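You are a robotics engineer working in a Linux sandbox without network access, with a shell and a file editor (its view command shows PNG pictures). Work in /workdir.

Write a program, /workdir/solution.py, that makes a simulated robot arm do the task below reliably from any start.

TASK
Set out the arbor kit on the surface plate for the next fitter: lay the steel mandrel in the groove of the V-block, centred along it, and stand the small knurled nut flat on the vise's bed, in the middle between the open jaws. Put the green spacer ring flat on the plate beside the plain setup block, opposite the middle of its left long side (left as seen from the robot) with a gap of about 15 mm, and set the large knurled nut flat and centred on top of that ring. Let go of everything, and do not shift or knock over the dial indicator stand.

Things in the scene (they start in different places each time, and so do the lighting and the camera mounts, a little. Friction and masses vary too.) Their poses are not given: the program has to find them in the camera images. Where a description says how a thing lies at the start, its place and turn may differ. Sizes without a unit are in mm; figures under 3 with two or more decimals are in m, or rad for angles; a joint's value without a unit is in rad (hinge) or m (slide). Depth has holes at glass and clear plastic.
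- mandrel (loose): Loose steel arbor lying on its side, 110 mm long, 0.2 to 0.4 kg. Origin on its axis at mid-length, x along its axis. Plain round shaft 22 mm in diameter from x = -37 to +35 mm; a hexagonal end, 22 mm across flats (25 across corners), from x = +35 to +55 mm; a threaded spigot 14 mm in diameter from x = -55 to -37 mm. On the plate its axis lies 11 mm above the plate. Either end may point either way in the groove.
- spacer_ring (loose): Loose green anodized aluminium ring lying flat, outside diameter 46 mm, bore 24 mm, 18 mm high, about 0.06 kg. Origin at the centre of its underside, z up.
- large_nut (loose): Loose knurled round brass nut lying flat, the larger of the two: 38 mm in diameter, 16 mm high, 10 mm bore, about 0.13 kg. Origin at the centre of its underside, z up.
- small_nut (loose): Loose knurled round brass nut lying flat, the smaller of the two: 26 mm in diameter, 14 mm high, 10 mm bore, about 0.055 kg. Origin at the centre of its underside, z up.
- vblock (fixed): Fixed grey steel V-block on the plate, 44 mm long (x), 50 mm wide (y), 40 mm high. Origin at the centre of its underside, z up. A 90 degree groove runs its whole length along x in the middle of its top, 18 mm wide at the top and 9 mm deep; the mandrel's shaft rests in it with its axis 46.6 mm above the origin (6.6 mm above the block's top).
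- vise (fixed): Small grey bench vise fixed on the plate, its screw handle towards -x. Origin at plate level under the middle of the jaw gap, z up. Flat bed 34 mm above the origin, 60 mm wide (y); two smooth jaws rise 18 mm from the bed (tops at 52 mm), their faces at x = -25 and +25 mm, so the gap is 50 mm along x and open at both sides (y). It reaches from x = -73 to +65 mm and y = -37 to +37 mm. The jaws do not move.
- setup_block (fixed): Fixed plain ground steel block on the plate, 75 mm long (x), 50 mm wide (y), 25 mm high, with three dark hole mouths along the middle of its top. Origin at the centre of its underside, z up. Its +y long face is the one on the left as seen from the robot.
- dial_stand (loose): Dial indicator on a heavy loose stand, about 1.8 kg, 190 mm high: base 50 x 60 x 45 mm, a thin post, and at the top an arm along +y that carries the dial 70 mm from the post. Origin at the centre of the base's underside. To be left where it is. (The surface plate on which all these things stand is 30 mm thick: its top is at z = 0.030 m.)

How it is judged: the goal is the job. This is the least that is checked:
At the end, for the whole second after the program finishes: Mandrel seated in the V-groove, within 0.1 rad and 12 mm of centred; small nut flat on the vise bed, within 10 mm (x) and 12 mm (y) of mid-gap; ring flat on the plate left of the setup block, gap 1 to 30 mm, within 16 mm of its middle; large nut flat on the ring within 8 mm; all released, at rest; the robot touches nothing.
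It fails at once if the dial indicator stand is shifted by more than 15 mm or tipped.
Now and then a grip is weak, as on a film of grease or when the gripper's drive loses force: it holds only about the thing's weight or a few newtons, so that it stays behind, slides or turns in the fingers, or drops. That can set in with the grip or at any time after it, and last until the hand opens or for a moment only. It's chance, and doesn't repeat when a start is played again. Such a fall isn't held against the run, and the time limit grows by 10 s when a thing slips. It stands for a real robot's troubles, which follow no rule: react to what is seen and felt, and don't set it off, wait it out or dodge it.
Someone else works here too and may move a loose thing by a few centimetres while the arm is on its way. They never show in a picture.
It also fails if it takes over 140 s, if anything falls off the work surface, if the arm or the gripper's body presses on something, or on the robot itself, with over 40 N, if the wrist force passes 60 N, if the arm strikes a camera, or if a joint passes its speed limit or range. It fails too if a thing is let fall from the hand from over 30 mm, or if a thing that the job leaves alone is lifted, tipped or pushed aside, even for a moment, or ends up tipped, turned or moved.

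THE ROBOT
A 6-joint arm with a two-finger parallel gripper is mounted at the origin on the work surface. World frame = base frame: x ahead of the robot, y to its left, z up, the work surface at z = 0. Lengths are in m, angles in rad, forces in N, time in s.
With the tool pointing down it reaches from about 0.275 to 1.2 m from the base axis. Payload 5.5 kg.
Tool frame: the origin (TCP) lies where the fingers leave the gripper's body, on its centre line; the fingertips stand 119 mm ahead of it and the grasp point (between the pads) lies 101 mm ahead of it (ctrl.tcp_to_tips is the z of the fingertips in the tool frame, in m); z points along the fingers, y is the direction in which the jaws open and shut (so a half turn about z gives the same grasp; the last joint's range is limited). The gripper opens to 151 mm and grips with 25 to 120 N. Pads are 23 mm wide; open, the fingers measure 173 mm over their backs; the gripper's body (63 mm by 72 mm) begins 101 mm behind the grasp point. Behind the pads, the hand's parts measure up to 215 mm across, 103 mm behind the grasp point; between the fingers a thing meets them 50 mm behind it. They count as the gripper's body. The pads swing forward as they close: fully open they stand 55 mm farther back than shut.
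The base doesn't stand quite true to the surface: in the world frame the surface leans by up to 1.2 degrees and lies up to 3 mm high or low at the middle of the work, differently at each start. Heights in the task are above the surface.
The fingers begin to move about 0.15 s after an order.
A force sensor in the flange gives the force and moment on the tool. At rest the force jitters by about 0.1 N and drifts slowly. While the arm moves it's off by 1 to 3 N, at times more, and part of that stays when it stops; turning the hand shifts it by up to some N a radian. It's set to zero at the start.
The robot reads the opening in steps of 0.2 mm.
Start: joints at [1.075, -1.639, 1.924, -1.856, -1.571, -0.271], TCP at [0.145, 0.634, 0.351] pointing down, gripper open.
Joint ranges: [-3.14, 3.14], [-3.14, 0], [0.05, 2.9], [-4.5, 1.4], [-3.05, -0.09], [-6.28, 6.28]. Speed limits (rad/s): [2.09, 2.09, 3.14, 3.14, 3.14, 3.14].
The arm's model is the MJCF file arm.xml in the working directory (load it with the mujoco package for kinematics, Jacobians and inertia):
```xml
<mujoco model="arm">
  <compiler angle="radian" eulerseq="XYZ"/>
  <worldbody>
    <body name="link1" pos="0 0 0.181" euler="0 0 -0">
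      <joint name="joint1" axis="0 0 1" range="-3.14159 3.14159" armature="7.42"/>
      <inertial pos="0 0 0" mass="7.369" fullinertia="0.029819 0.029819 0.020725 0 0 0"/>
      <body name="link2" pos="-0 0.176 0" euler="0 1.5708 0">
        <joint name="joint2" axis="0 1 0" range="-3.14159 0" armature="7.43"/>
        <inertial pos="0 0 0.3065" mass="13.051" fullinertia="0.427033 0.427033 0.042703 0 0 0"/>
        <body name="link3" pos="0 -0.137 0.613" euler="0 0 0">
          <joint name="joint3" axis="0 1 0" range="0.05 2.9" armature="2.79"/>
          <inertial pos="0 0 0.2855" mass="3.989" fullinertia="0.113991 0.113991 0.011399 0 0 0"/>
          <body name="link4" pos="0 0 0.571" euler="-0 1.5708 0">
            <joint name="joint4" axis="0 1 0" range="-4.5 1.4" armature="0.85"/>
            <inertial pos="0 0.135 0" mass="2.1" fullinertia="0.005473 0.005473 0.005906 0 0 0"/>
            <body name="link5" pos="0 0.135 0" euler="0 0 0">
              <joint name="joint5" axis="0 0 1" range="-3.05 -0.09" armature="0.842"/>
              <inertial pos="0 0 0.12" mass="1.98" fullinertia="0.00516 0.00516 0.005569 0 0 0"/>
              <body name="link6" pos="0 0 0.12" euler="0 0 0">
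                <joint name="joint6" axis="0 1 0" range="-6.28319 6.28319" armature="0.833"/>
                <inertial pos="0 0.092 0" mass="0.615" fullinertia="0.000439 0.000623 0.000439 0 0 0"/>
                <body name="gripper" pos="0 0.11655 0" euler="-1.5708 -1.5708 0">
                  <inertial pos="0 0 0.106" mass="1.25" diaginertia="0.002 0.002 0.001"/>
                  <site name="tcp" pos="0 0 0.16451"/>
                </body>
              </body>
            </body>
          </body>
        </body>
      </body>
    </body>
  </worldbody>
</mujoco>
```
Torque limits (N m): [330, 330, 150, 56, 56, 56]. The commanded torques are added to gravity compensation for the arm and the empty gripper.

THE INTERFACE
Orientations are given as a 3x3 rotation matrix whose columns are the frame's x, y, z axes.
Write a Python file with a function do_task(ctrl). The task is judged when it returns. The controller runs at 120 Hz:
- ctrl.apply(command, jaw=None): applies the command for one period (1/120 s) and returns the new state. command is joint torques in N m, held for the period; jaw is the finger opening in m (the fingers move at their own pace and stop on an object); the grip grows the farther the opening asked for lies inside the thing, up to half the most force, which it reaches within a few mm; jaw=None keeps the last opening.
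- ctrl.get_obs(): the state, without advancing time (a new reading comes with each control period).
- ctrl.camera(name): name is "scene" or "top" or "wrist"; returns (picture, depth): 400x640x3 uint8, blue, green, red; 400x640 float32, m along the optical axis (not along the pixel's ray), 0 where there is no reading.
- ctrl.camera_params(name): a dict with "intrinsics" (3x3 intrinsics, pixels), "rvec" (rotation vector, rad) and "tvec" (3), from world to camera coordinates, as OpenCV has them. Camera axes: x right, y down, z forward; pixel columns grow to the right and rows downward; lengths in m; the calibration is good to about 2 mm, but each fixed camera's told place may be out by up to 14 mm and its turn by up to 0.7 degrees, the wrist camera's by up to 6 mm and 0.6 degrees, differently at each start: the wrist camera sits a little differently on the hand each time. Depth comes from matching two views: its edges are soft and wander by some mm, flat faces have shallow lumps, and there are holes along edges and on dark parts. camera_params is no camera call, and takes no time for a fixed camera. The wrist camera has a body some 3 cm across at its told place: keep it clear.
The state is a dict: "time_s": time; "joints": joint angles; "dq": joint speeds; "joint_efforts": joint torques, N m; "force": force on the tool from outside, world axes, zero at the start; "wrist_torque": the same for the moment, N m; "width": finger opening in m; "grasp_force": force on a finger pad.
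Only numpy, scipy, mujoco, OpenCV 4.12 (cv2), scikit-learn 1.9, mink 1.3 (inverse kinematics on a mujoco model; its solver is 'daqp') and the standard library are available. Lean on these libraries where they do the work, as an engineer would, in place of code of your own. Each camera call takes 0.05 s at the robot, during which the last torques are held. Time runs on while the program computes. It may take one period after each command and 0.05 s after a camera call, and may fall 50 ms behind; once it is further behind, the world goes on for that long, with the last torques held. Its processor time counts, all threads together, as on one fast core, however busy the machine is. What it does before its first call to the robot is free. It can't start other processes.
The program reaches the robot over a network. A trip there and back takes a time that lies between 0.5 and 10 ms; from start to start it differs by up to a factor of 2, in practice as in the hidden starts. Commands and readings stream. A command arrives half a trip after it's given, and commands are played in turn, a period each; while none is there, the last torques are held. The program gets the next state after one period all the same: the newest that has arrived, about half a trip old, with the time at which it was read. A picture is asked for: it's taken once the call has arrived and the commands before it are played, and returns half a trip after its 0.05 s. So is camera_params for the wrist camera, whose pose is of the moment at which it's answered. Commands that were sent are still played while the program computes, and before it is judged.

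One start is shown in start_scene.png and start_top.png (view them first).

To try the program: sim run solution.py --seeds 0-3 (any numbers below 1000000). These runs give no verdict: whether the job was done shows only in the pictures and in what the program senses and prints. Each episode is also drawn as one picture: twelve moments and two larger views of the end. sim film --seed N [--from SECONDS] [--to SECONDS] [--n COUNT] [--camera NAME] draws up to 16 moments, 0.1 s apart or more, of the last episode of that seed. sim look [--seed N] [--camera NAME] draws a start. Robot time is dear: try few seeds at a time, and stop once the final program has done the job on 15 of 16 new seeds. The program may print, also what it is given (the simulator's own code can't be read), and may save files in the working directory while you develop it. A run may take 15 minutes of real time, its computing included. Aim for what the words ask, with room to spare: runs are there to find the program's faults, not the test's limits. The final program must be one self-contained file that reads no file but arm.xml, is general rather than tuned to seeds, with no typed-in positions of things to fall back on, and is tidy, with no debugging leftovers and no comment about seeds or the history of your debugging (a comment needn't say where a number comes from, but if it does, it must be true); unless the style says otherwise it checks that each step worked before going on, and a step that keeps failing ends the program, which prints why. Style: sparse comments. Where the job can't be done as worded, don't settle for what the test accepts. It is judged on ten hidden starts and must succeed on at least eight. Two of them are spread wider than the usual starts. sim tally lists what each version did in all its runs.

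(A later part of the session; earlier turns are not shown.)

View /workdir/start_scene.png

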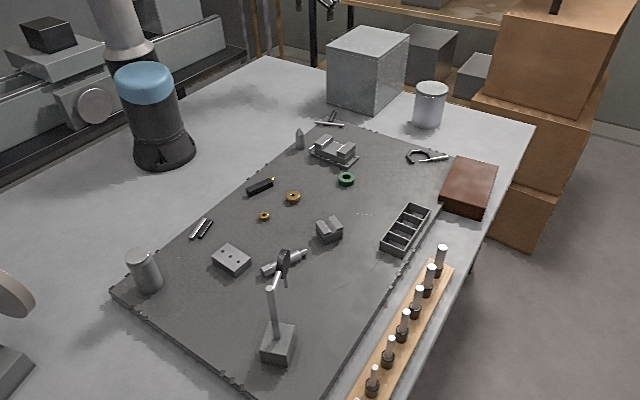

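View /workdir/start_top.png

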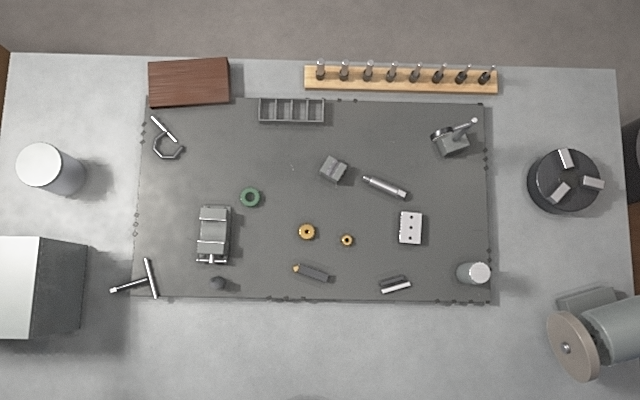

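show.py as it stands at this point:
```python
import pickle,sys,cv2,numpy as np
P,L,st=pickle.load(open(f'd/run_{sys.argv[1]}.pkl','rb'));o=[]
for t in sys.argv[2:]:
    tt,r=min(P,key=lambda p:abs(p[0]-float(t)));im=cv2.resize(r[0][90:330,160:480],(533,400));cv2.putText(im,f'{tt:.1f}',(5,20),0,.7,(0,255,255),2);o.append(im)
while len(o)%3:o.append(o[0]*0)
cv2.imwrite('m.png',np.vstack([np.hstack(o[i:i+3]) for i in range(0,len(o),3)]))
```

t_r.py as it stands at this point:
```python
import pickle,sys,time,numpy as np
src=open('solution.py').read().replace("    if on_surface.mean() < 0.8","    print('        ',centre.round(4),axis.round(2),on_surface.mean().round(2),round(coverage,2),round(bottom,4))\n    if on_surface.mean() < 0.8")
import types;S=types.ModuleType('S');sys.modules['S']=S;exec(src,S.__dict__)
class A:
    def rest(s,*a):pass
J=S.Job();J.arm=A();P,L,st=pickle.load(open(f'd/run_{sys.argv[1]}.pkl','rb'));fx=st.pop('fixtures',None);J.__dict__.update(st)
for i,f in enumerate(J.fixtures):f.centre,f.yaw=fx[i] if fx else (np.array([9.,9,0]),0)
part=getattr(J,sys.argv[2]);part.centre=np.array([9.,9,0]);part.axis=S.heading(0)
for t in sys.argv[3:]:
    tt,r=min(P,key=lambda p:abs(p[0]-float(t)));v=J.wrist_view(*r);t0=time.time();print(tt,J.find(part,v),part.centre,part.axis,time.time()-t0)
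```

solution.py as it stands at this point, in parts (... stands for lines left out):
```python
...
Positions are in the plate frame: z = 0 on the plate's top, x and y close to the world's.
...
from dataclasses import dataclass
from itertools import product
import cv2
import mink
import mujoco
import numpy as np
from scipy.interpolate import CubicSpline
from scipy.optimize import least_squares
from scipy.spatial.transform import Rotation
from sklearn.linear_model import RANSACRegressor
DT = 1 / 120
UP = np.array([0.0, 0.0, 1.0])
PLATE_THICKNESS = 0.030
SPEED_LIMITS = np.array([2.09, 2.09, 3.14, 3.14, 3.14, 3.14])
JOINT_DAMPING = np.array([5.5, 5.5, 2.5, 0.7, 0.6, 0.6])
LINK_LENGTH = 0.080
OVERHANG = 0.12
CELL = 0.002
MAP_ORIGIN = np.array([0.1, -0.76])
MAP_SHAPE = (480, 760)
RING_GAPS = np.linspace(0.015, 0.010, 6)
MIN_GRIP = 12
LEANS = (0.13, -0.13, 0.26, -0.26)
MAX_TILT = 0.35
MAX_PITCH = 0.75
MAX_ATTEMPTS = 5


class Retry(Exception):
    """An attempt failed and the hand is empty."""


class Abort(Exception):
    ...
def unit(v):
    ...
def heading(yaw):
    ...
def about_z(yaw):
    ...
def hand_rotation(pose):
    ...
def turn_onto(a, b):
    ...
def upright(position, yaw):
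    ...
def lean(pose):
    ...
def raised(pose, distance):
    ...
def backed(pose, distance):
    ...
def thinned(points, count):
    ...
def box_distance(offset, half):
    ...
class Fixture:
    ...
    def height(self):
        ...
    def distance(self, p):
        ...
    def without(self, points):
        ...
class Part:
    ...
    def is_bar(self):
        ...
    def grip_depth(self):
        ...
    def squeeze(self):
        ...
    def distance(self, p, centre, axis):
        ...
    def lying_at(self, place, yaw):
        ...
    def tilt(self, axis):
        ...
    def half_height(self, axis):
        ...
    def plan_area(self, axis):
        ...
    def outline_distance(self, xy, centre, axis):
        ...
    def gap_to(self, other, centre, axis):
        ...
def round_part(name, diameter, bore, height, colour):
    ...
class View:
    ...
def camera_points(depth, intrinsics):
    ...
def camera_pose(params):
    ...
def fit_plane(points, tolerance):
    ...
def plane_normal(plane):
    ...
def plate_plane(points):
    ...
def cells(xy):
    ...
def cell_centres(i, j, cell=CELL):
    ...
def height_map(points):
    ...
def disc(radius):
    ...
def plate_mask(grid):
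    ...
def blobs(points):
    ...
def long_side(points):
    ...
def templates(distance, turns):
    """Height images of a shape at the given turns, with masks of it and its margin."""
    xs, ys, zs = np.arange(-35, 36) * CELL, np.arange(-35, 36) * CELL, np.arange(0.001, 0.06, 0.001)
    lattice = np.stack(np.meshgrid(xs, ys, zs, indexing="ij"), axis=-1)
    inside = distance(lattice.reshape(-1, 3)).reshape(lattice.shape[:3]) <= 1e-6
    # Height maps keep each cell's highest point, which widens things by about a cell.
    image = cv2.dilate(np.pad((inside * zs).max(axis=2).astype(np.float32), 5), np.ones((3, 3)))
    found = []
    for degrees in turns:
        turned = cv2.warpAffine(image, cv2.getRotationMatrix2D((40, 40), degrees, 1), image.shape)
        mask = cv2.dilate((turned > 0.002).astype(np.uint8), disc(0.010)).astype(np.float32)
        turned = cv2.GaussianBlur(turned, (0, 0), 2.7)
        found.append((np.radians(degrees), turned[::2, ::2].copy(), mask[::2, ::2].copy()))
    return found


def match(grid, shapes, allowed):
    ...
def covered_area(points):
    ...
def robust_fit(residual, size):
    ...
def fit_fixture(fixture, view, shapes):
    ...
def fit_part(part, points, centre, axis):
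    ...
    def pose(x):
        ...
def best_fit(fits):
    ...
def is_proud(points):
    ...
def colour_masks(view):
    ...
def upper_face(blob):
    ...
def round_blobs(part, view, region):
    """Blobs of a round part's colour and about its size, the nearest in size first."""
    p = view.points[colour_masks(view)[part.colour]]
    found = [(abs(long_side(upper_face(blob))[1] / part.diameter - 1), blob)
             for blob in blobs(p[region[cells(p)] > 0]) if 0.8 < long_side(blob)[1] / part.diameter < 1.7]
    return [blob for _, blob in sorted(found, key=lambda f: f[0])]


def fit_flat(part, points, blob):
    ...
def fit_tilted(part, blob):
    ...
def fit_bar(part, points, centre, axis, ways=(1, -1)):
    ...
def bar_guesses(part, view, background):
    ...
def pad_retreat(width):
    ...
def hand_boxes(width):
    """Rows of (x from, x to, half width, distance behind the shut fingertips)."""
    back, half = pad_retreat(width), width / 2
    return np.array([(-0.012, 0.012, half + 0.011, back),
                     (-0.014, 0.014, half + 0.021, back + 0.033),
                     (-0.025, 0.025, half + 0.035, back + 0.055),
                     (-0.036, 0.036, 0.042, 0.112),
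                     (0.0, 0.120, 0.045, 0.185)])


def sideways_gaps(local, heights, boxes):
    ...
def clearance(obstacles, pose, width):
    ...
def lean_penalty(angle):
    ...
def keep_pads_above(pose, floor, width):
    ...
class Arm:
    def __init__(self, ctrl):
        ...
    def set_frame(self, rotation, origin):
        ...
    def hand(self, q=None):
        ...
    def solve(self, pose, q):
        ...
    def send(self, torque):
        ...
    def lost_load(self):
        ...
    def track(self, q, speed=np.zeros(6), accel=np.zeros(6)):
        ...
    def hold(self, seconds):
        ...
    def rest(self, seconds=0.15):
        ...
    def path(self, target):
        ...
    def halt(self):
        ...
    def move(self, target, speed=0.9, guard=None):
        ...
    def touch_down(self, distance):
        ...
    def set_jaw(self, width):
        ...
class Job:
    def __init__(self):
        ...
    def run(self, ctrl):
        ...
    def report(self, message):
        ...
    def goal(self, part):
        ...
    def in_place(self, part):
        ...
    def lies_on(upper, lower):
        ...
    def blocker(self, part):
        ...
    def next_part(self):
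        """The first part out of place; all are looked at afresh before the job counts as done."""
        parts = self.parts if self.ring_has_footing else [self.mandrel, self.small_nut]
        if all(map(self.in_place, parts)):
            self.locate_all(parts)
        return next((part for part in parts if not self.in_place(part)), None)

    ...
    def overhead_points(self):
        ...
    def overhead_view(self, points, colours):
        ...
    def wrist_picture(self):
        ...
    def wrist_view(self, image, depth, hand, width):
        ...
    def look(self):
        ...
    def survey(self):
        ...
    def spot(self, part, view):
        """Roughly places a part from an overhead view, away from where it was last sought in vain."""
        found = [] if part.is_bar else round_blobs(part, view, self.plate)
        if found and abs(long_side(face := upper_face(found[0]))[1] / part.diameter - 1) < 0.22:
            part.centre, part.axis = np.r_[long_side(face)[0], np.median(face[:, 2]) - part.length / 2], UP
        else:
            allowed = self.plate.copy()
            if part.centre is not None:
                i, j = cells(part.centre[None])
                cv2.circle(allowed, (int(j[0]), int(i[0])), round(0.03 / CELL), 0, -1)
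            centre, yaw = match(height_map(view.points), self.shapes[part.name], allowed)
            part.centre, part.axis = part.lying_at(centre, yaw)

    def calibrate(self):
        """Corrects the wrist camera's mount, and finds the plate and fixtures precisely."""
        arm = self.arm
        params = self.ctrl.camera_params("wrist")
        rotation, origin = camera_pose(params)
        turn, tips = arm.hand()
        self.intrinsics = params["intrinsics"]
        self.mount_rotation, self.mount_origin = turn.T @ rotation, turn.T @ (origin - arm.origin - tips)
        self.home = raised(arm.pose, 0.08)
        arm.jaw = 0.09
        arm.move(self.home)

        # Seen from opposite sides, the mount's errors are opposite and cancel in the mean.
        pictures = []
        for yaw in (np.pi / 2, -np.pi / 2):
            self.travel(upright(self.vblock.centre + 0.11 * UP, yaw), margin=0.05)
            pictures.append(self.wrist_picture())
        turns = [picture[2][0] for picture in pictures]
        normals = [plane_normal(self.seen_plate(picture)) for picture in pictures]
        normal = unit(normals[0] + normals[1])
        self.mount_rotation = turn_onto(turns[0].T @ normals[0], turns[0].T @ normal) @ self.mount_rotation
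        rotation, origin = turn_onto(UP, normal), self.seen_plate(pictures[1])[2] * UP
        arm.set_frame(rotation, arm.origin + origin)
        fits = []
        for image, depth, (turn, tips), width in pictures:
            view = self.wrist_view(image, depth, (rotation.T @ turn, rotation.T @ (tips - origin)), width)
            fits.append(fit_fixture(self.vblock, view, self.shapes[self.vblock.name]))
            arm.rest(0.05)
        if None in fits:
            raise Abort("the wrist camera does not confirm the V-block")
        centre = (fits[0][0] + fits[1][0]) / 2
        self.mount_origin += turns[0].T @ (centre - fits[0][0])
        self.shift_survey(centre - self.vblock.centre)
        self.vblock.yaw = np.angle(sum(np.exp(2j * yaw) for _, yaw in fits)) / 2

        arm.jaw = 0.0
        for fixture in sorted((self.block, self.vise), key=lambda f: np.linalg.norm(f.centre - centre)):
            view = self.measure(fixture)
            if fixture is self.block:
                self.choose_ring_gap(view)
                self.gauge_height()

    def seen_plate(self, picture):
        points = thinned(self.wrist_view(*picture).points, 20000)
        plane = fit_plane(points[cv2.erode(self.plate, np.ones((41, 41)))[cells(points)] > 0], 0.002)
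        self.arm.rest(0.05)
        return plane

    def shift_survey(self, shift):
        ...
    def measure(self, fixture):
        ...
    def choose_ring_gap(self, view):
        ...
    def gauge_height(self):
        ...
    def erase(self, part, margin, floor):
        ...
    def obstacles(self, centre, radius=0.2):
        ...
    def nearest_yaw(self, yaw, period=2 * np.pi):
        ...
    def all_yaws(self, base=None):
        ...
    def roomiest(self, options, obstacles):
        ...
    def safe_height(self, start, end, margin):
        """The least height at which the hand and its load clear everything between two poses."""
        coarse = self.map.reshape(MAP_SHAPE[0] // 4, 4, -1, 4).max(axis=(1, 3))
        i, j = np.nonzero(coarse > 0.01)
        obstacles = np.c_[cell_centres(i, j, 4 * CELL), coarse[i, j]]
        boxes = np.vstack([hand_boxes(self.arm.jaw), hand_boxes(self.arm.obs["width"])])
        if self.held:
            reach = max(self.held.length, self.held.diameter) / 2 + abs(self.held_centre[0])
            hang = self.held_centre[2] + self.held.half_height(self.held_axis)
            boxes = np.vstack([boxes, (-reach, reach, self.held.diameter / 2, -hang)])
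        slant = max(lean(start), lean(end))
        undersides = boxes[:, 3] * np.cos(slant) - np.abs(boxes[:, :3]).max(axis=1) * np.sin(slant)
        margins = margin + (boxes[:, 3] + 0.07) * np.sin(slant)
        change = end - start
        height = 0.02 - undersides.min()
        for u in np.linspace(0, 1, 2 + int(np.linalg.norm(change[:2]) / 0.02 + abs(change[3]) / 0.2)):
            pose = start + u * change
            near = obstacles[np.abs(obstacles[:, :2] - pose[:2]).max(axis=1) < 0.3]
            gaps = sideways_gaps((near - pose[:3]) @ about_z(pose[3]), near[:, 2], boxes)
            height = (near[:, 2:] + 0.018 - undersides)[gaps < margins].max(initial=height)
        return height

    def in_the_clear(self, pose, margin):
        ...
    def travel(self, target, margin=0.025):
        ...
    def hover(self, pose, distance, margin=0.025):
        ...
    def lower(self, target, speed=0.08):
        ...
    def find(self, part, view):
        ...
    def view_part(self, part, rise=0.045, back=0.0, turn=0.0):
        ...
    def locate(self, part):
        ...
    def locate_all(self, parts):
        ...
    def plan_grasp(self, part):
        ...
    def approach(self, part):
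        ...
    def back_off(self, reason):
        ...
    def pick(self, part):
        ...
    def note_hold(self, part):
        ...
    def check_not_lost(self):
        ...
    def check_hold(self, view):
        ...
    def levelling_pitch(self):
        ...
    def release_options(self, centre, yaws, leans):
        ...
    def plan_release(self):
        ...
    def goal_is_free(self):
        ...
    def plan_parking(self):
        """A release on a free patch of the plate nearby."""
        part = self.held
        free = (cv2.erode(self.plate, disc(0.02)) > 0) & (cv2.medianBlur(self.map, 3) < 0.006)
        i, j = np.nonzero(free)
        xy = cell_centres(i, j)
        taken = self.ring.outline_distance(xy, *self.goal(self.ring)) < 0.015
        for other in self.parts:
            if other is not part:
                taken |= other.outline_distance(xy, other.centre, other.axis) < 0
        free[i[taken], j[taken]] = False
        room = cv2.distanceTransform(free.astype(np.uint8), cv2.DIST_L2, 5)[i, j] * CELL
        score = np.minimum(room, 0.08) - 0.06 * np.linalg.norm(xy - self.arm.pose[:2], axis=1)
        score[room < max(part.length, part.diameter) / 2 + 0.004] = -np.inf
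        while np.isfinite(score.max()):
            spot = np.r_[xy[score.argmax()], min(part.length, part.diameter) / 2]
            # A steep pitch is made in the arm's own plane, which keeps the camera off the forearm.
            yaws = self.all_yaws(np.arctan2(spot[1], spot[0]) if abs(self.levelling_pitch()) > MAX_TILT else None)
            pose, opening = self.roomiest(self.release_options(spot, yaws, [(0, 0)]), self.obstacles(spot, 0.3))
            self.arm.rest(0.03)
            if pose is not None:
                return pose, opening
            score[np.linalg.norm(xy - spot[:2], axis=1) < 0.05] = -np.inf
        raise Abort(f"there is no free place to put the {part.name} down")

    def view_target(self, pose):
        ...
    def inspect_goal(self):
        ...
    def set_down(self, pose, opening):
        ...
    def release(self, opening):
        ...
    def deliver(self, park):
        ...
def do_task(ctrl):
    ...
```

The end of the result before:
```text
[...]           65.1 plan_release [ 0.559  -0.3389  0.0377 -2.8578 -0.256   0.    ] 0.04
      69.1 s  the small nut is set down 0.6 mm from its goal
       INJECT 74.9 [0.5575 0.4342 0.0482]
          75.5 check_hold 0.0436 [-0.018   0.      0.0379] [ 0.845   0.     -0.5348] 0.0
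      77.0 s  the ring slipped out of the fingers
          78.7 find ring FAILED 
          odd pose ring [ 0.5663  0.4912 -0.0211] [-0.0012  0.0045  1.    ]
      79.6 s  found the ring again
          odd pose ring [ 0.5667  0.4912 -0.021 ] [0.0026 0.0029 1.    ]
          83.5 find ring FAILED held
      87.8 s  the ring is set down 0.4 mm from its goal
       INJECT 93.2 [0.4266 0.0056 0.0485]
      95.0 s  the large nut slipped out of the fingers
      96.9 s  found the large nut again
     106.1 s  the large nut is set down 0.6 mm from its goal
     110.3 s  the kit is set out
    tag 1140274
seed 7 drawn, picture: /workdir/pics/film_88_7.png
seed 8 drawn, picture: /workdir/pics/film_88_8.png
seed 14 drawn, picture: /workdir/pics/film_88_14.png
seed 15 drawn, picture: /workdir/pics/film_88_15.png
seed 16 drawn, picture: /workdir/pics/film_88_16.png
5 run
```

```bash
cd /workdir; python - <<'E'
s=open('solution.py').read()
s=s.replace('''(0.0, 0.120, 0.045, 0.185)])''','''(0.0, 0.120, 0.045, 0.185),
                     (-0.055, 0.055, 0.055, 0.27),
                     (-0.2, 0.2, 0.2, 0.33)])''')
s=s.replace('''"""Rows of (x from, x to, half width, distance behind the shut fingertips)."""''','''"""Pads, links, body, camera and wrist as (x from, x to, half width, distance behind the tips)."""''')
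s=s.replace("self.obstacles(spot, 0.3)","self.obstacles(spot, 0.5)").replace(".max(axis=1) < 0.3]",".max(axis=1) < 0.25 + 0.4 * slant]")
open('solution.py','w').write(s)
E
sed -i 's/v=J.wrist_view(\*r);/v=J.wrist_view(*r);k=np.linalg.norm(v.points-r[2][1],axis=1)<.08;v=S.View(v.points[k],v.colours[k],v.smooth[k]);print([round(S.long_side(b)[1],3) for b in S.blobs(v.points[S.colour_masks(v)[part.colour]])]);/' t_r.py
python t_r.py 1145467 large_nut 71.7 94; python t_r.py 1146145 large_nut 88.6;  python t_r.py 1107112 large_nut 118.7; python show.py 1145467 71.7 94; cp m.png a.png; python show.py 1146145 88.6; python -c "
import cv2,numpy as np
cv2.imwrite('m.png',np.vstack([cv2.imread(f) for f in('a.png','m.png')]))"
```

View /workdir/m.png

```text
[np.float32(0.067)]
71.6583 False [9. 9. 0.] [1. 0. 0.] 0.003827333450317383
[np.float32(0.068)]
94.0 False [9. 9. 0.] [1. 0. 0.] 0.004075288772583008
[np.float32(0.067)]
88.6 False [9. 9. 0.] [1. 0. 0.] 0.0026788711547851562
[np.float32(0.067)]
118.6583 False [9. 9. 0.] [1. 0. 0.] 0.0038106441497802734
```

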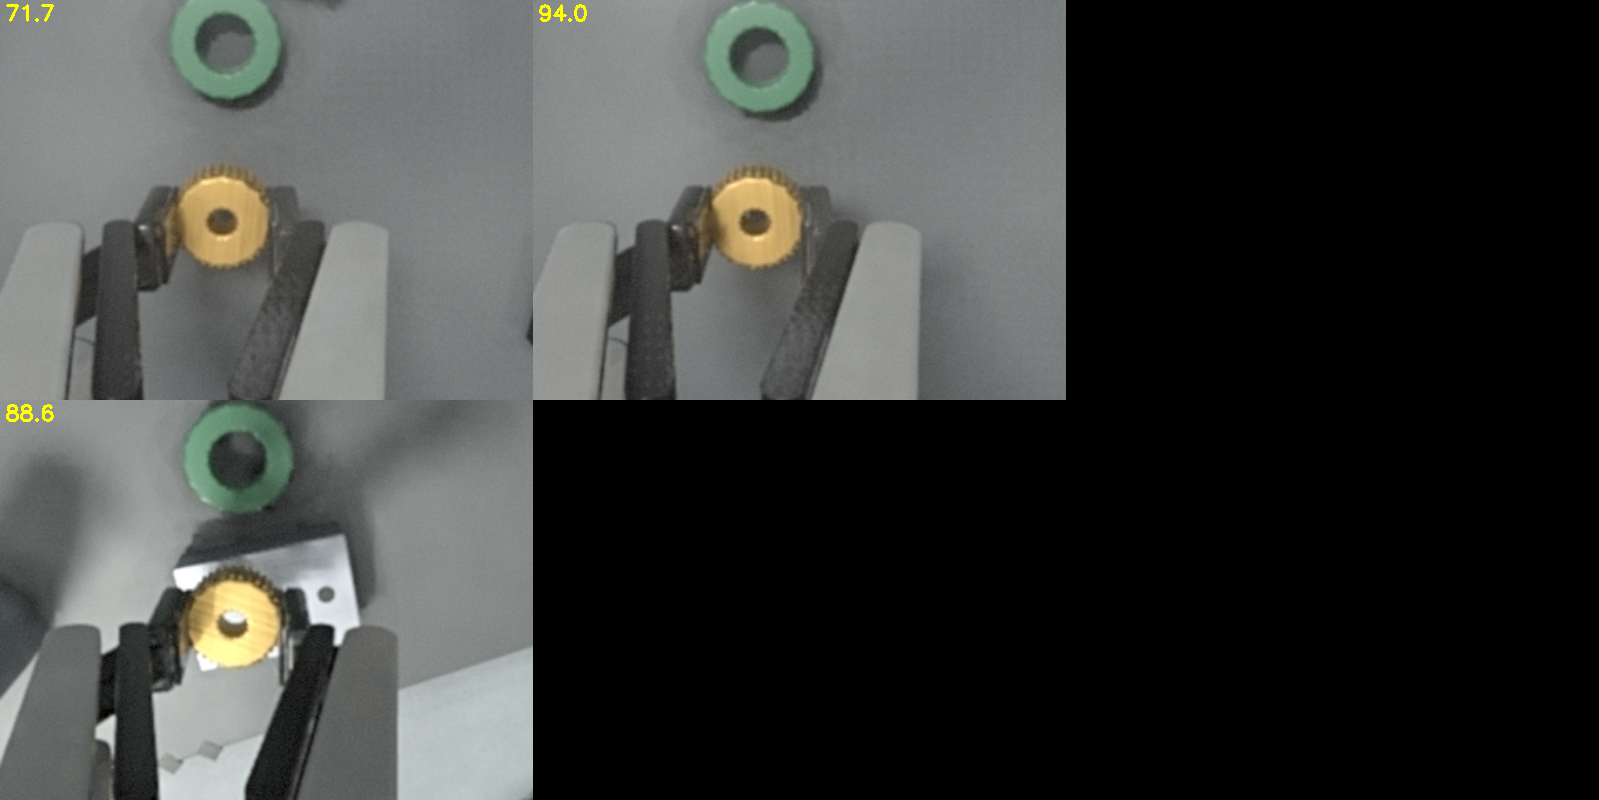

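```bash
cd /workdir; python - <<'E'
s=open('solution.py').read()
def rep(a,b,n=1):
    global s
    assert s.count(a)==n,(a,s.count(a))
    s=s.replace(a,b)
def between(a,b,new):
    global s
    i=s.index(a);j=s.index(b,i);s=s[:i]+new+s[j:]
between("    found = [(abs(long_side(upper_face","    return [blob for",'''    found = []
    for blob in blobs(p[region[cells(p)] > 0]):
        blob = blob[blob[:, 2] > np.percentile(blob[:, 2], 85) - 0.7 * part.diameter]
        size = long_side(upper_face(blob))[1] / part.diameter
        if size < 1.4 and long_side(blob)[1] > 0.8 * part.diameter:
            found.append((abs(size - 1), blob))
''')
rep('''        pictures = []
        for yaw in (np.pi / 2, -np.pi / 2):
            self.travel(upright(self.vblock.centre + 0.11 * UP, yaw), margin=0.05)
''','''        pictures = []
        first = self.open_side(self.vblock.centre)
        for yaw in (first, first - np.copysign(np.pi, first)):
            self.travel(upright(self.vblock.centre + 0.11 * UP, yaw), margin=0.05)
''')
rep('''    def seen_plate(''','''    def open_side(self, centre):
        """A yaw from which, as from its opposite, the nearest tall thing does not hide a place."""
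        offsets = cell_centres(*np.nonzero(self.map > 0.07)) - centre[:2]
        x, y = offsets[np.linalg.norm(offsets, axis=1).argmin()]
        return self.nearest_yaw(np.arctan2(y, x) + np.pi / 2, np.pi)

    def seen_plate(''')
rep("if all(map(self.in_place, parts)):",'if all(map(self.in_place, parts)) and self.arm.obs["time_s"] < LAST_CHECK_TIME:')
rep("MAX_ATTEMPTS = 5\n","MAX_ATTEMPTS = 6\nLAST_CHECK_TIME = 130\n")
rep("all are looked at afresh before the job counts as done.","if time allows, all are looked at again before the end.")
open('solution.py','w').write(s)
E
python t_r.py 1145467 large_nut 71.7 94 | grep -v "^  "; OMP_NUM_THREADS=1 python t_f.py | wc -l; awk 'length>115' solution.py; sed -n '500,$p' solution.py
```

```text
[np.float32(0.067)]
71.6583 True [ 0.54789074 -0.18582313  0.05612647] [-0.00370117  0.00507085  0.99998029] 0.023997783660888672
[np.float32(0.068)]
94.0 True [ 0.55696011 -0.18314765  0.05625643] [-4.29952451e-03  7.17307727e-04  9.99990500e-01] 0.016299724578857422
61
        self.q = np.array(self.obs["joints"])
        self.jaw = self.obs["width"]
        self.push = 0.0
        self.loaded = False
        self.lost_at = None
        self.set_frame(np.eye(3), PLATE_THICKNESS * UP)

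    def set_frame(self, rotation, origin):
        self.rotation, self.origin = rotation, origin
        turn, tips = self.hand(self.q)
        yaw = np.arctan2(turn[1, 0], turn[0, 0])
        yaw += 2 * np.pi * np.round((self.q[0] - self.q[5] - yaw) / (2 * np.pi))
        self.pose = upright(tips, yaw)

    def hand(self, q=None):
        self.data.qpos[:] = self.obs["joints"] if q is None else q
        mujoco.mj_kinematics(self.model, self.data)
        turn = self.data.site("tcp").xmat.reshape(3, 3)
        tips = self.data.site("tcp").xpos + turn[:, 2] * self.ctrl.tcp_to_tips
        return self.rotation.T @ turn, self.rotation.T @ (tips - self.origin)

    def solve(self, pose, q):
        turn = self.rotation @ hand_rotation(pose)
        tcp = self.origin + self.rotation @ pose[:3] - turn[:, 2] * self.ctrl.tcp_to_tips
        self.task.set_target(mink.SE3.from_rotation_and_translation(mink.SO3.from_matrix(turn), tcp))
        self.configuration.update(q)
        for _ in range(3):
            step = mink.solve_ik(self.configuration, [self.task], 1.0, "daqp", damping=1e-8, limits=[])
            self.configuration.integrate_inplace(step, 1.0)
        return self.configuration.q.copy()

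    def send(self, torque):
        self.obs = self.ctrl.apply(torque, jaw=self.jaw)
        self.push += 0.4 * (self.obs["force"][2] - self.push)
        if not (self.loaded and self.obs["width"] < self.jaw + 0.001 and self.obs["grasp_force"] < 0.5):
            self.lost_at = None
        elif self.lost_at is None:
            self.lost_at = self.hand()[1]

    @property
    def lost_load(self):
        return self.lost_at is not None

    def track(self, q, speed=np.zeros(6), accel=np.zeros(6)):
        self.data.qpos[:], self.data.qvel[:] = q, speed
        mujoco.mj_forward(self.model, self.data)
        mujoco.mj_fullM(self.model, self.data, self.inertia)
        lag = 0.012
        error = q - speed * lag - self.obs["joints"]
        slip = speed - accel * lag - self.obs["dq"]
        self.bias += 1200 * DT * self.inertia @ error
        self.q = q
        self.send(self.inertia @ (accel + 280 * error + 28 * slip)
                  + self.data.qfrc_bias + JOINT_DAMPING * speed + self.bias)

    def hold(self, seconds):
        for _ in range(round(seconds / DT)):
            self.track(self.q)

    def rest(self, seconds=0.15):
        """Settles, then leaves only the steady load torque on while the program computes."""
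        self.hold(seconds)
        self.send(self.bias)

    def path(self, target):
        change = target - self.pose
        count = 4 + int(np.linalg.norm(change[:3]) / 0.05 + np.abs(change[3:]).sum() / 0.3)
        u = np.linspace(0, 1, count)
        q = [self.solve(self.pose, self.q)]
        for share in u[1:]:
            q.append(self.solve(self.pose + share * change, q[-1]))
        q = np.array(q) + np.outer(1 - u, self.q - q[0])
        low, high = self.model.jnt_range.T
        if ((q < low + 0.03) | (q > high - 0.03)).any():
            raise Abort("a move would leave the joints' range")
        return CubicSpline(u, q)

    def halt(self):
        self.q = np.array(self.obs["joints"])
        self.pose[:3] = self.hand()[1]
        self.hold(0.1)

    def move(self, target, speed=0.9, guard=None):
        """A straight move. With a guard in newtons, a push from below or a lost load stops it."""
        if np.abs(target - self.pose).max() < 0.0003:
            return True
        path = self.path(target)
        length = np.linalg.norm(target[:3] - self.pose[:3])
        rates = np.abs(path(np.linspace(0, 1, 20), 1)).max(axis=0)
        duration = max(0.2, 1.875 * length / speed, np.sqrt(5.8 * length / 2.0),
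                       1.875 * (rates / (0.75 * SPEED_LIMITS)).max(), np.sqrt(5.8 * rates.max() / 9))
        count = int(np.ceil(duration / DT))
        duration, baseline = count * DT, self.push
        for t in np.arange(1, count + 1) / count:
            u = t ** 3 * (10 - 15 * t + 6 * t * t)
            du = 30 * (t * (1 - t)) ** 2 / duration
            ddu = 60 * t * (1 - t) * (1 - 2 * t) / duration ** 2
            self.track(path(u), path(u, 1) * du, path(u, 2) * du ** 2 + path(u, 1) * ddu)
            if guard and (self.push - baseline > guard or self.lost_load):
                self.halt()
                return False
        self.pose = target.copy()
        return True

    def touch_down(self, distance):
        """Creeps forward until contact. Returns the contact's height, or None."""
        target = backed(self.pose, -distance)
        path = self.path(target)
        self.hold(0.1)
        baseline, u, rate = self.push, 0.0, 0.0
        while u < 1:
            rate = min(rate + 0.1 * DT / distance, 0.010 / distance)
            u = min(u + rate * DT, 1)
            self.track(path(u), path(u, 1) * rate)
            if self.push - baseline > 3.0 or self.lost_load:
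                self.halt()
                return self.pose[2]
        self.pose = target
        return None

    def set_jaw(self, width):
        """Opens or closes the fingers, and waits until they stand still."""
        self.jaw = width
        self.hold(0.22)
        for _ in range(40):
            before = self.obs["width"]
            self.hold(0.06)
            if abs(self.obs["width"] - before) < 0.0005:
                return


# ---------------------------------------------------------------- the job

class Job:
    def __init__(self):
        self.vblock = Fixture("V-block", [(0, 0.044, 0.050, 0.040)], groove_bottom=0.031)
        self.block = Fixture("setup block", [(0, 0.075, 0.050, 0.025)])
        self.vise = Fixture("vise", [(0, 0.130, 0.070, 0.012), (0, 0.102, 0.060, 0.034),
                                     (-0.038, 0.026, 0.060, 0.052), (0.038, 0.026, 0.060, 0.052)])
        self.mandrel = Part("mandrel", 0.022, 0.110, [(-0.007, 0.007, -0.055, 0.0),
                                                      (-0.011, 0.011, -0.037, 0.055),
                                                      (-0.0116, 0.0116, 0.035, 0.055)])
        self.small_nut = round_part("small nut", 0.026, 0.010, 0.014, "brass")
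        self.ring = round_part("ring", 0.046, 0.024, 0.018, "green")
        self.large_nut = round_part("large nut", 0.038, 0.010, 0.016, "brass")
        self.fixtures = [self.vblock, self.block, self.vise]
        self.parts = [self.mandrel, self.small_nut, self.ring, self.large_nut]
        self.shapes = {f.name: templates(f.distance, range(0, 180, 6)) for f in self.fixtures}
        for part in self.parts:
            self.shapes[part.name] = templates(lambda p: part.distance(p, *part.lying_at(np.zeros(3), 0)),
                                               range(0, 360, 5) if part.is_bar else [0])
        self.held = self.held_centre = self.held_axis = None
        self.ring_gap, self.ring_has_footing = RING_GAPS[0], True

    def run(self, ctrl):
        self.ctrl, self.arm = ctrl, Arm(ctrl)
        self.survey()
        self.calibrate()
        attempts = {part.name: 0 for part in self.parts}
        while (part := self.next_part()) is not None:
            attempts[part.name] += 1
            if attempts[part.name] > MAX_ATTEMPTS:
                raise Abort(f"the {part.name} is not in place after {MAX_ATTEMPTS} attempts")
            try:
                blocker = self.blocker(part)
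                self.pick(blocker or part)
                self.deliver(park=blocker is not None)
            except Retry as trouble:
                self.report(trouble)
        self.arm.move(raised(self.arm.pose, 0.05))
        self.arm.rest()
        if not self.ring_has_footing:
            raise Abort("the setup block is too near the plate's left edge for the ring to stand beside it; "
                        "the mandrel and small nut are in place, the ring and large nut are not")
        self.report("the kit is set out")

    def report(self, message):
        print(f"{self.arm.obs['time_s']:6.1f} s  {message}")

    # Goals

    def goal(self, part):
        """Where the part's centre and axis belong."""
        if part is self.mandrel:
            return self.vblock.centre + 0.0466 * UP, heading(self.vblock.yaw)
        if part is self.small_nut:
            return self.vise.centre + (0.034 + part.length / 2) * UP, UP
        if part is self.large_nut:
            return np.r_[self.ring.centre[:2], self.ring.length + part.length / 2], UP
        left = heading(self.block.yaw + np.pi / 2)
        reach = np.copysign(0.025 + self.ring_gap + part.diameter / 2, left[1])
        return self.block.centre + reach * left + part.length / 2 * UP, UP

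    def in_place(self, part):
        centre, axis = self.goal(part)
        error = part.centre - centre
        return (np.linalg.norm(error[:2]) < (0.004 if part is self.large_nut else 0.005)
                and abs(error[2]) < 0.003 and abs(part.axis @ axis) > np.cos(0.07 if part.is_bar else 0.12))

    @staticmethod
    def lies_on(upper, lower):
        return (upper.centre[2] > lower.centre[2] + 0.010
                and upper.gap_to(lower, lower.centre, lower.axis) < -0.005)

    def blocker(self, part):
        """Another part that lies on this one or in the way of its goal."""
        for other in self.parts:
            if other is not part and not (part is self.large_nut and other is self.ring):
                if self.lies_on(other, part) or other.gap_to(part, *self.goal(part)) < 0.003:
                    return other
        return None

    def next_part(self):
        """The first part out of place; if time allows, all are looked at again before the end."""
        parts = self.parts if self.ring_has_footing else [self.mandrel, self.small_nut]
        if all(map(self.in_place, parts)) and self.arm.obs["time_s"] < LAST_CHECK_TIME:
            self.locate_all(parts)
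        return next((part for part in parts if not self.in_place(part)), None)

    # Cameras

    def overhead_points(self):
        frames = [self.ctrl.camera("top") for _ in range(3)]
        depths = np.array([depth for _, depth in frames])
        depth = depths.sum(axis=0) / np.maximum((depths > 0).sum(axis=0), 1)
        params = self.ctrl.camera_params("top")
        rotation, origin = camera_pose(params)
        seen = depth > 0
        return camera_points(depth, params["intrinsics"])[seen] @ rotation.T + origin, frames[0][0][seen]

    def overhead_view(self, points, colours):
        points = (points - self.top_origin) @ self.top_rotation
        return View(points, colours, np.ones(len(points), bool))

    def wrist_picture(self):
        self.arm.rest()
        return *self.ctrl.camera("wrist"), self.arm.hand(), self.arm.obs["width"]

    def wrist_view(self, image, depth, hand, width):
        """The picture as points without the hand; `smooth` excludes edges and the held part."""
        local = camera_points(depth, self.intrinsics) @ self.mount_rotation.T.astype(np.float32)
        local += self.mount_origin.astype(np.float32)
        x, y, z = np.abs(local[..., 0]), np.abs(local[..., 1]), local[..., 2] + pad_retreat(width)
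        links = (z < -0.028) & (x < 0.05) & (y < width / 2 + 0.05) | (z < -0.09) & (x < 0.07) & (y < 0.11)
        pads = (z < 0.004) & (x < 0.018) & (y > width / 2 - 0.0005) & (y < width / 2 + 0.025)
        seen = depth > 0
        own = ((links | pads) & seen).astype(np.uint8)
        seen &= cv2.dilate(own, np.ones((3, 3))) == 0
        near = -cv2.dilate(np.where(depth > 0, -depth, -9).astype(np.float32), np.ones((3, 3)))
        smooth = (cv2.dilate(depth, np.ones((3, 3))) - near < 0.008) & (cv2.dilate(own, np.ones((11, 11))) == 0)
        if self.held:
            smooth &= ~((z < 0.035) & (x < 0.09) & (y < width / 2 + 0.005))
        return View(local[seen] @ hand[0].T + hand[1], image[seen], smooth[seen])

    def look(self):
        view = self.wrist_view(*self.wrist_picture())
        fresh = height_map(view.points[view.smooth])
        # Overhangs stay in the map even where the camera sees underneath them.
        self.map = np.where((fresh > -1) & (self.map < OVERHANG), fresh, np.maximum(self.map, fresh))
        self.arm.rest(0.03)
        return view

    # Survey and calibration

    def survey(self):
        self.arm.rest(0.03)
        points, colours = self.overhead_points()
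        plane = plate_plane(points)
        self.top_rotation, self.top_origin = turn_onto(UP, plane_normal(plane)), plane[2] * UP
        view = self.overhead_view(points, colours)
        self.map = height_map(view.points)
        self.plate = plate_mask(self.map)
        for fixture in self.fixtures:
            fixture.centre, fixture.yaw = match(self.map, self.shapes[fixture.name], self.plate)
        for part in self.parts:
            self.spot(part, view)
        for part in self.parts:
            self.erase(part, 0.008, 0.0)
        self.background = cv2.dilate(np.maximum(self.map, -PLATE_THICKNESS), disc(0.008))

    def spot(self, part, view):
        """Roughly places a part from an overhead view, away from where it was last sought in vain."""
        found = [] if part.is_bar else round_blobs(part, view, self.plate)
        if found and abs(long_side(face := upper_face(found[0]))[1] / part.diameter - 1) < 0.22:
            part.centre, part.axis = np.r_[long_side(face)[0], np.median(face[:, 2]) - part.length / 2], UP
        else:
            allowed = self.plate.copy()
            if part.centre is not None:
                i, j = cells(part.centre[None])
                cv2.circle(allowed, (int(j[0]), int(i[0])), round(0.03 / CELL), 0, -1)
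            centre, yaw = match(height_map(view.points), self.shapes[part.name], allowed)
            part.centre, part.axis = part.lying_at(centre, yaw)

    def calibrate(self):
        """Corrects the wrist camera's mount, and finds the plate and fixtures precisely."""
        arm = self.arm
        params = self.ctrl.camera_params("wrist")
        rotation, origin = camera_pose(params)
        turn, tips = arm.hand()
        self.intrinsics = params["intrinsics"]
        self.mount_rotation, self.mount_origin = turn.T @ rotation, turn.T @ (origin - arm.origin - tips)
        self.home = raised(arm.pose, 0.08)
        arm.jaw = 0.09
        arm.move(self.home)

        # Seen from opposite sides, the mount's errors are opposite and cancel in the mean.
        pictures = []
        first = self.open_side(self.vblock.centre)
        for yaw in (first, first - np.copysign(np.pi, first)):
            self.travel(upright(self.vblock.centre + 0.11 * UP, yaw), margin=0.05)
< truncated lines 316-463 >
...       """The pose, drawn back along the hand's axis until there is room all round."""
        while (short := self.safe_height(pose, pose, margin) - pose[2]) > 0.001:
            pose = backed(pose, min(short + 0.001, 0.04))
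        return pose

    def travel(self, target, margin=0.025):
        """Goes up, across, and down as near to the target as leaves room."""
        arm = self.arm
        if lean(arm.pose) > 0.05:
            arm.move(self.in_the_clear(arm.pose, margin), 0.3)
        height = self.safe_height(arm.pose, target, margin)
        lowest = max(self.safe_height(target, target, margin), target[2])
        if arm.pose[2] < height - 0.003:
            arm.move(raised(arm.pose, height - arm.pose[2]))
        arm.move(raised(target, max(height - target[2], 0)), 0.5 if self.held else 0.9)
        if arm.pose[2] > lowest + 0.015 and not arm.lost_load:
            arm.move(raised(target, lowest - target[2]), speed=0.35, guard=20)

    def hover(self, pose, distance, margin=0.025):
        self.travel(self.in_the_clear(backed(pose, distance), margin), margin)

    def lower(self, target, speed=0.08):
        """Descends with care. Returns False if something stopped the hand."""
        if self.arm.pose[2] > target[2] + 0.06 and not self.arm.move(backed(target, 0.03), 0.2, guard=10):
            return False
        return self.arm.move(target, speed, guard=8)

    # Finding parts

    def find(self, part, view):
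        """Updates a part's pose from a wrist view. Returns whether it was seen."""
        points = view.points[is_proud(view.points)]
        region = cv2.dilate(self.plate, np.ones((101, 101)))
        if part.is_bar:
            for fixture in self.fixtures:
                points = fixture.without(points)
            fit = fit_bar(part, points, part.centre, part.axis, (1,) if part is self.held else (1, -1))
            guesses = bar_guesses(part, view, np.where(region, self.background, 1))
            fit = fit or best_fit(fit_bar(part, points, *guess) for guess in guesses)
        else:
            found = round_blobs(part, view, region)[:3]
            fit = (best_fit(fit_flat(part, points, blob) for blob in found)
                   or best_fit(fit_tilted(part, blob) for blob in found))
        self.arm.rest(0.03)
        if fit:
            _, part.centre, part.axis = fit
        return fit is not None

    def view_part(self, part, rise=0.045, back=0.0, turn=0.0):
        yaw = self.arm.pose[3]
        if part.is_bar:
            yaw = self.nearest_yaw(np.arctan2(part.axis[1], part.axis[0]), np.pi)
        yaw = self.nearest_yaw(yaw + turn)
        self.arm.jaw = max(self.arm.jaw, 0.06, part.diameter + 0.024)
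        self.travel(upright(part.centre - back * heading(yaw) + rise * UP, yaw))
        return self.find(part, self.look())

    def locate(self, part):
        """Finds a part afresh: where it was, then round about, then from overhead."""
        if self.view_part(part) or self.view_part(part, 0.13, 0.06) or self.view_part(part, 0.13, 0.06, 2.5):
            return
        self.report(f"looking for the {part.name} from overhead")
        arm = self.arm
        arm.move(raised(arm.pose, self.home[2] - arm.pose[2]))
        arm.move(upright(self.home[:3], arm.pose[3]))
        arm.rest()
        self.spot(part, self.overhead_view(*self.overhead_points()))
        if not (self.view_part(part, 0.08, 0.05) or self.view_part(part, 0.13, 0.06, 2.5)):
            raise Abort(f"the {part.name} cannot be found")

    def locate_all(self, parts):
        for part in reversed(parts):
            # The large nut hides the ring it stands on, but its height shows that the ring is there.
            if not (part is self.ring and self.lies_on(self.large_nut, self.ring)):
                self.locate(part)

    # Picking

    def plan_grasp(self, part):
        obstacles = self.obstacles(part.centre)
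        obstacles = obstacles[part.outline_distance(obstacles[:, :2], part.centre, part.axis) > 0.003]
        flat = not part.is_bar and part.tilt(part.axis) < 0.2
        yaws = self.all_yaws(None if flat else np.arctan2(part.axis[1], part.axis[0]))
        leans = [(0, 0)] + [(pitch, 0) for pitch in LEANS] + [(0, roll) for roll in LEANS if part.is_bar]
        # The bar is best held at its centre of mass, a little towards the hexagon.
        shifts = (0.005, -0.008, 0.018, -0.020) if part.is_bar else (0.0,) if flat else (0.0, 0.008, -0.008)
        floor, options = part.centre[2] - part.half_height(part.axis), []
        for shift, yaw, slant in product(shifts, yaws, leans):
            pose = backed(np.r_[part.centre + shift * part.axis, yaw, slant], -part.grip_depth)
            for room in (0.011, 0.007, 0.004):
                opening = part.diameter + 2 * room
                penalty = 0.3 * abs(shift - shifts[0]) + 1.3 * (0.011 - room) + lean_penalty(lean(pose))
                options.append((keep_pads_above(pose, floor, part.diameter), opening, penalty))
        return self.roomiest(options, obstacles)

    def approach(self, part):
        """Brings the open fingers just over the part, and returns the grasp confirmed from there."""
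        arm = self.arm
        self.locate(part)
        for _ in range(4):
            pose, opening = self.plan_grasp(part)
            if pose is None:
                self.view_part(part, 0.07, 0.08, np.pi / 2)
                self.view_part(part, 0.07, 0.08, np.pi)
                pose, opening = self.plan_grasp(part)
                if pose is None:
                    raise Abort(f"there is no room for the fingers beside the {part.name}")
            arm.jaw = opening
            self.hover(pose, 0.05)
            gap = part.grip_depth + min(part.half_height(part.axis), part.diameter / 2 + 0.01) + 0.007
            if not self.lower(backed(pose, gap), 0.12):
                self.back_off(f"met something on the way down to the {part.name}")
            before = part.centre, part.axis
            if not self.find(part, self.look()):
                self.locate(part)
            elif np.linalg.norm(part.centre - before[0]) < 0.003 and abs(part.axis @ before[1]) > 0.997:
                return pose + np.r_[part.centre - before[0], 0, 0, 0], opening
            else:
                self.report(f"the {part.name} is not where it was")
        raise Retry(f"the {part.name} does not lie still")

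    def back_off(self, reason):
        self.arm.move(backed(self.arm.pose, 0.04), 0.2)
        raise Retry(reason)

    def pick(self, part):
        arm = self.arm
        pose, opening = self.approach(part)
        if not self.lower(pose, 0.055):
            self.back_off(f"the fingers met something beside the {part.name}")
        arm.set_jaw(part.diameter - part.squeeze)
        if not -0.012 < arm.obs["width"] - part.diameter < 0.003 or arm.obs["grasp_force"] < MIN_GRIP:
            reason = f"poor grip on the {part.name}: {arm.obs['width']:.4f} m, {arm.obs['grasp_force']:.0f} N"
            arm.set_jaw(opening)
            self.back_off(reason)
        arm.loaded = True
        self.erase(part, 0.005, part.centre[2] - part.half_height(part.axis))
        self.note_hold(part)
        arm.move(backed(pose, 0.02), 0.1)
        if self.check_hold(self.look()) > 0.003 or arm.obs["grasp_force"] < MIN_GRIP:
            if self.lower(backed(pose, 0.015)):
                arm.touch_down(0.015)
            self.release(opening)
            raise Retry(f"the {part.name} was not firm in the fingers")

    def note_hold(self, part):
        turn, tips = self.arm.hand()
        self.held = part
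        self.held_centre = turn.T @ (part.centre - tips) * [1, 0, 1]
        self.held_axis = unit(turn.T @ part.axis * [1, 0, 1])

    def check_not_lost(self):
        part, arm = self.held, self.arm
        if arm.lost_load:
            self.held, arm.loaded = None, False
            part.centre = np.r_[arm.lost_at[:2], min(part.length, part.diameter) / 2]
            self.report(f"the {part.name} slipped out of the fingers")
            arm.move(backed(arm.pose, 0.02))
            arm.hold(0.4)
            self.locate(part)
            raise Retry(f"found the {part.name} again")

    def check_hold(self, view):
        """Updates how the part sits in the hand, and returns how far it has slid towards the tips."""
        self.check_not_lost()
        part, before = self.held, self.held_centre
        turn, tips = self.arm.hand()
        part.centre, part.axis = tips + turn @ self.held_centre, turn @ self.held_axis
        near = np.linalg.norm(view.points - part.centre, axis=1) < max(part.length, part.diameter) / 2 + 0.06
        nearby = View(view.points[near], view.colours[near], view.smooth[near])
        if self.find(part, nearby) and abs((part.centre - tips) @ turn[:, 1]) < 0.004:
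            self.note_hold(part)
        return self.held_centre[2] - before[2]

    # Placing

    def levelling_pitch(self):
        x, _, z = self.held_axis
        pitch = np.arctan2(z, x) if self.held.is_bar else np.arctan2(-x, z)
        pitch = (pitch + np.pi / 2) % np.pi - np.pi / 2
        return 0.0 if abs(pitch) < 0.05 else np.clip(pitch, -MAX_PITCH, MAX_PITCH)

    def release_options(self, centre, yaws, leans):
        """Hand poses that put the held part at `centre`, as level as may be apart from the lean."""
        part, level, options = self.held, self.levelling_pitch(), []
        support = centre[2] - min(part.length, part.diameter) / 2
        for yaw, (pitch, roll) in product(yaws, leans):
            pose = np.r_[centre[:2], support, yaw, level + pitch, roll]
            turn = hand_rotation(pose)
            pose[:3] += part.half_height(turn @ self.held_axis) * UP - turn @ self.held_centre
            for room in (0.007, 0.003):
                opening = part.diameter + 2 * room
                penalty = 1.3 * (0.007 - room) + lean_penalty(np.hypot(pitch, roll))
                options.append((keep_pads_above(pose, support, opening), opening, penalty))
        return options

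    def plan_release(self):
        part = self.held
        centre, _ = self.goal(part)
        fixture = self.vblock if part is self.mandrel else self.vise if part is self.small_nut else None
        leans = [(0, 0)] + [(pitch, 0) for pitch in LEANS] + [(0, roll) for roll in LEANS]
        options = self.release_options(centre, self.all_yaws(fixture and fixture.yaw), leans)
        return self.roomiest(options, self.obstacles(centre))

    def goal_is_free(self):
        centre, axis = self.goal(self.held)
        obstacles = self.obstacles(centre)
        inside = self.held.outline_distance(obstacles[:, :2], centre, axis) < 0
        return (obstacles[inside, 2] > centre[2]).sum() < 6

    def plan_parking(self):
        """A release on a free patch of the plate nearby."""
        part = self.held
        free = (cv2.erode(self.plate, disc(0.02)) > 0) & (cv2.medianBlur(self.map, 3) < 0.006)
        i, j = np.nonzero(free)
        xy = cell_centres(i, j)
        taken = self.ring.outline_distance(xy, *self.goal(self.ring)) < 0.015
        for other in self.parts:
            if other is not part:
                taken |= other.outline_distance(xy, other.centre, other.axis) < 0
        free[i[taken], j[taken]] = False
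        room = cv2.distanceTransform(free.astype(np.uint8), cv2.DIST_L2, 5)[i, j] * CELL
        score = np.minimum(room, 0.08) - 0.06 * np.linalg.norm(xy - self.arm.pose[:2], axis=1)
        score[room < max(part.length, part.diameter) / 2 + 0.004] = -np.inf
        while np.isfinite(score.max()):
            spot = np.r_[xy[score.argmax()], min(part.length, part.diameter) / 2]
            # A steep pitch is made in the arm's own plane, which keeps the camera off the forearm.
            yaws = self.all_yaws(np.arctan2(spot[1], spot[0]) if abs(self.levelling_pitch()) > MAX_TILT else None)
            pose, opening = self.roomiest(self.release_options(spot, yaws, [(0, 0)]), self.obstacles(spot, 0.5))
            self.arm.rest(0.03)
            if pose is not None:
                return pose, opening
            score[np.linalg.norm(xy - spot[:2], axis=1) < 0.05] = -np.inf
        raise Abort(f"there is no free place to put the {part.name} down")

    def view_target(self, pose):
        """Looks at a place of release from just behind it, past the held part."""
        self.travel(upright(pose[:3] - 0.055 * heading(pose[3]) + 0.03 * UP, pose[3]))
        view = self.look()
        self.check_hold(view)
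        return view

    def inspect_goal(self):
        """The release at the goal after a last look at it, or None if it cannot be made."""
        part = self.held
        if abs(self.levelling_pitch()) > MAX_TILT:
            return None
        pose, _ = self.plan_release()
        view = self.view_target(upright(self.goal(part)[0], self.arm.pose[3]) if pose is None else pose)
        if part is self.large_nut and not (self.find(self.ring, view) and self.in_place(self.ring)):
            return None
        if abs(self.levelling_pitch()) > MAX_TILT or not self.goal_is_free():
            return None
        pose, opening = self.plan_release()
        return None if pose is None else (pose, opening)

    def set_down(self, pose, opening):
        """Lowers the part until it rests and lets go. Returns False if it rests at the wrong height."""
        arm = self.arm
        self.hover(pose, 0.03, margin=0.012)
        self.check_not_lost()
        reach = 0.012 + 0.04 * lean(pose)
        contact = arm.touch_down(reach) if self.lower(backed(pose, 0.005)) else arm.pose[2]
        self.check_not_lost()
        if contact is None or contact > pose[2] + 0.008:
            arm.move(backed(arm.pose, 0.03))
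            return False
        self.release(opening)
        return True

    def release(self, opening):
        part, arm = self.held, self.arm
        turn, tips = arm.hand()
        part.centre, part.axis = tips + turn @ self.held_centre, turn @ self.held_axis
        self.held, arm.loaded = None, False
        arm.set_jaw(opening)
        arm.move(backed(arm.pose, 0.045), 0.2)
        self.locate(part)

    def deliver(self, park):
        part = self.held
        plan = None if park else self.inspect_goal()
        if plan and self.set_down(*plan):
            error = 1000 * np.linalg.norm(part.centre - self.goal(part)[0])
            self.report(f"the {part.name} is set down {error:.1f} mm from its goal")
            return
        for _ in range(3):
            self.view_target(self.plan_parking()[0])
            if self.set_down(*self.plan_parking()):
                self.report(f"the {part.name} is put aside for now")
                if not park:
                    self.locate_all([other for other in self.parts if other is not part])
                return
        raise Abort(f"the {part.name} cannot be put down")


def do_task(ctrl):
    try:
        Job().run(ctrl)
    except Abort as reason:
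        print(f"Stopped: {reason}")
```

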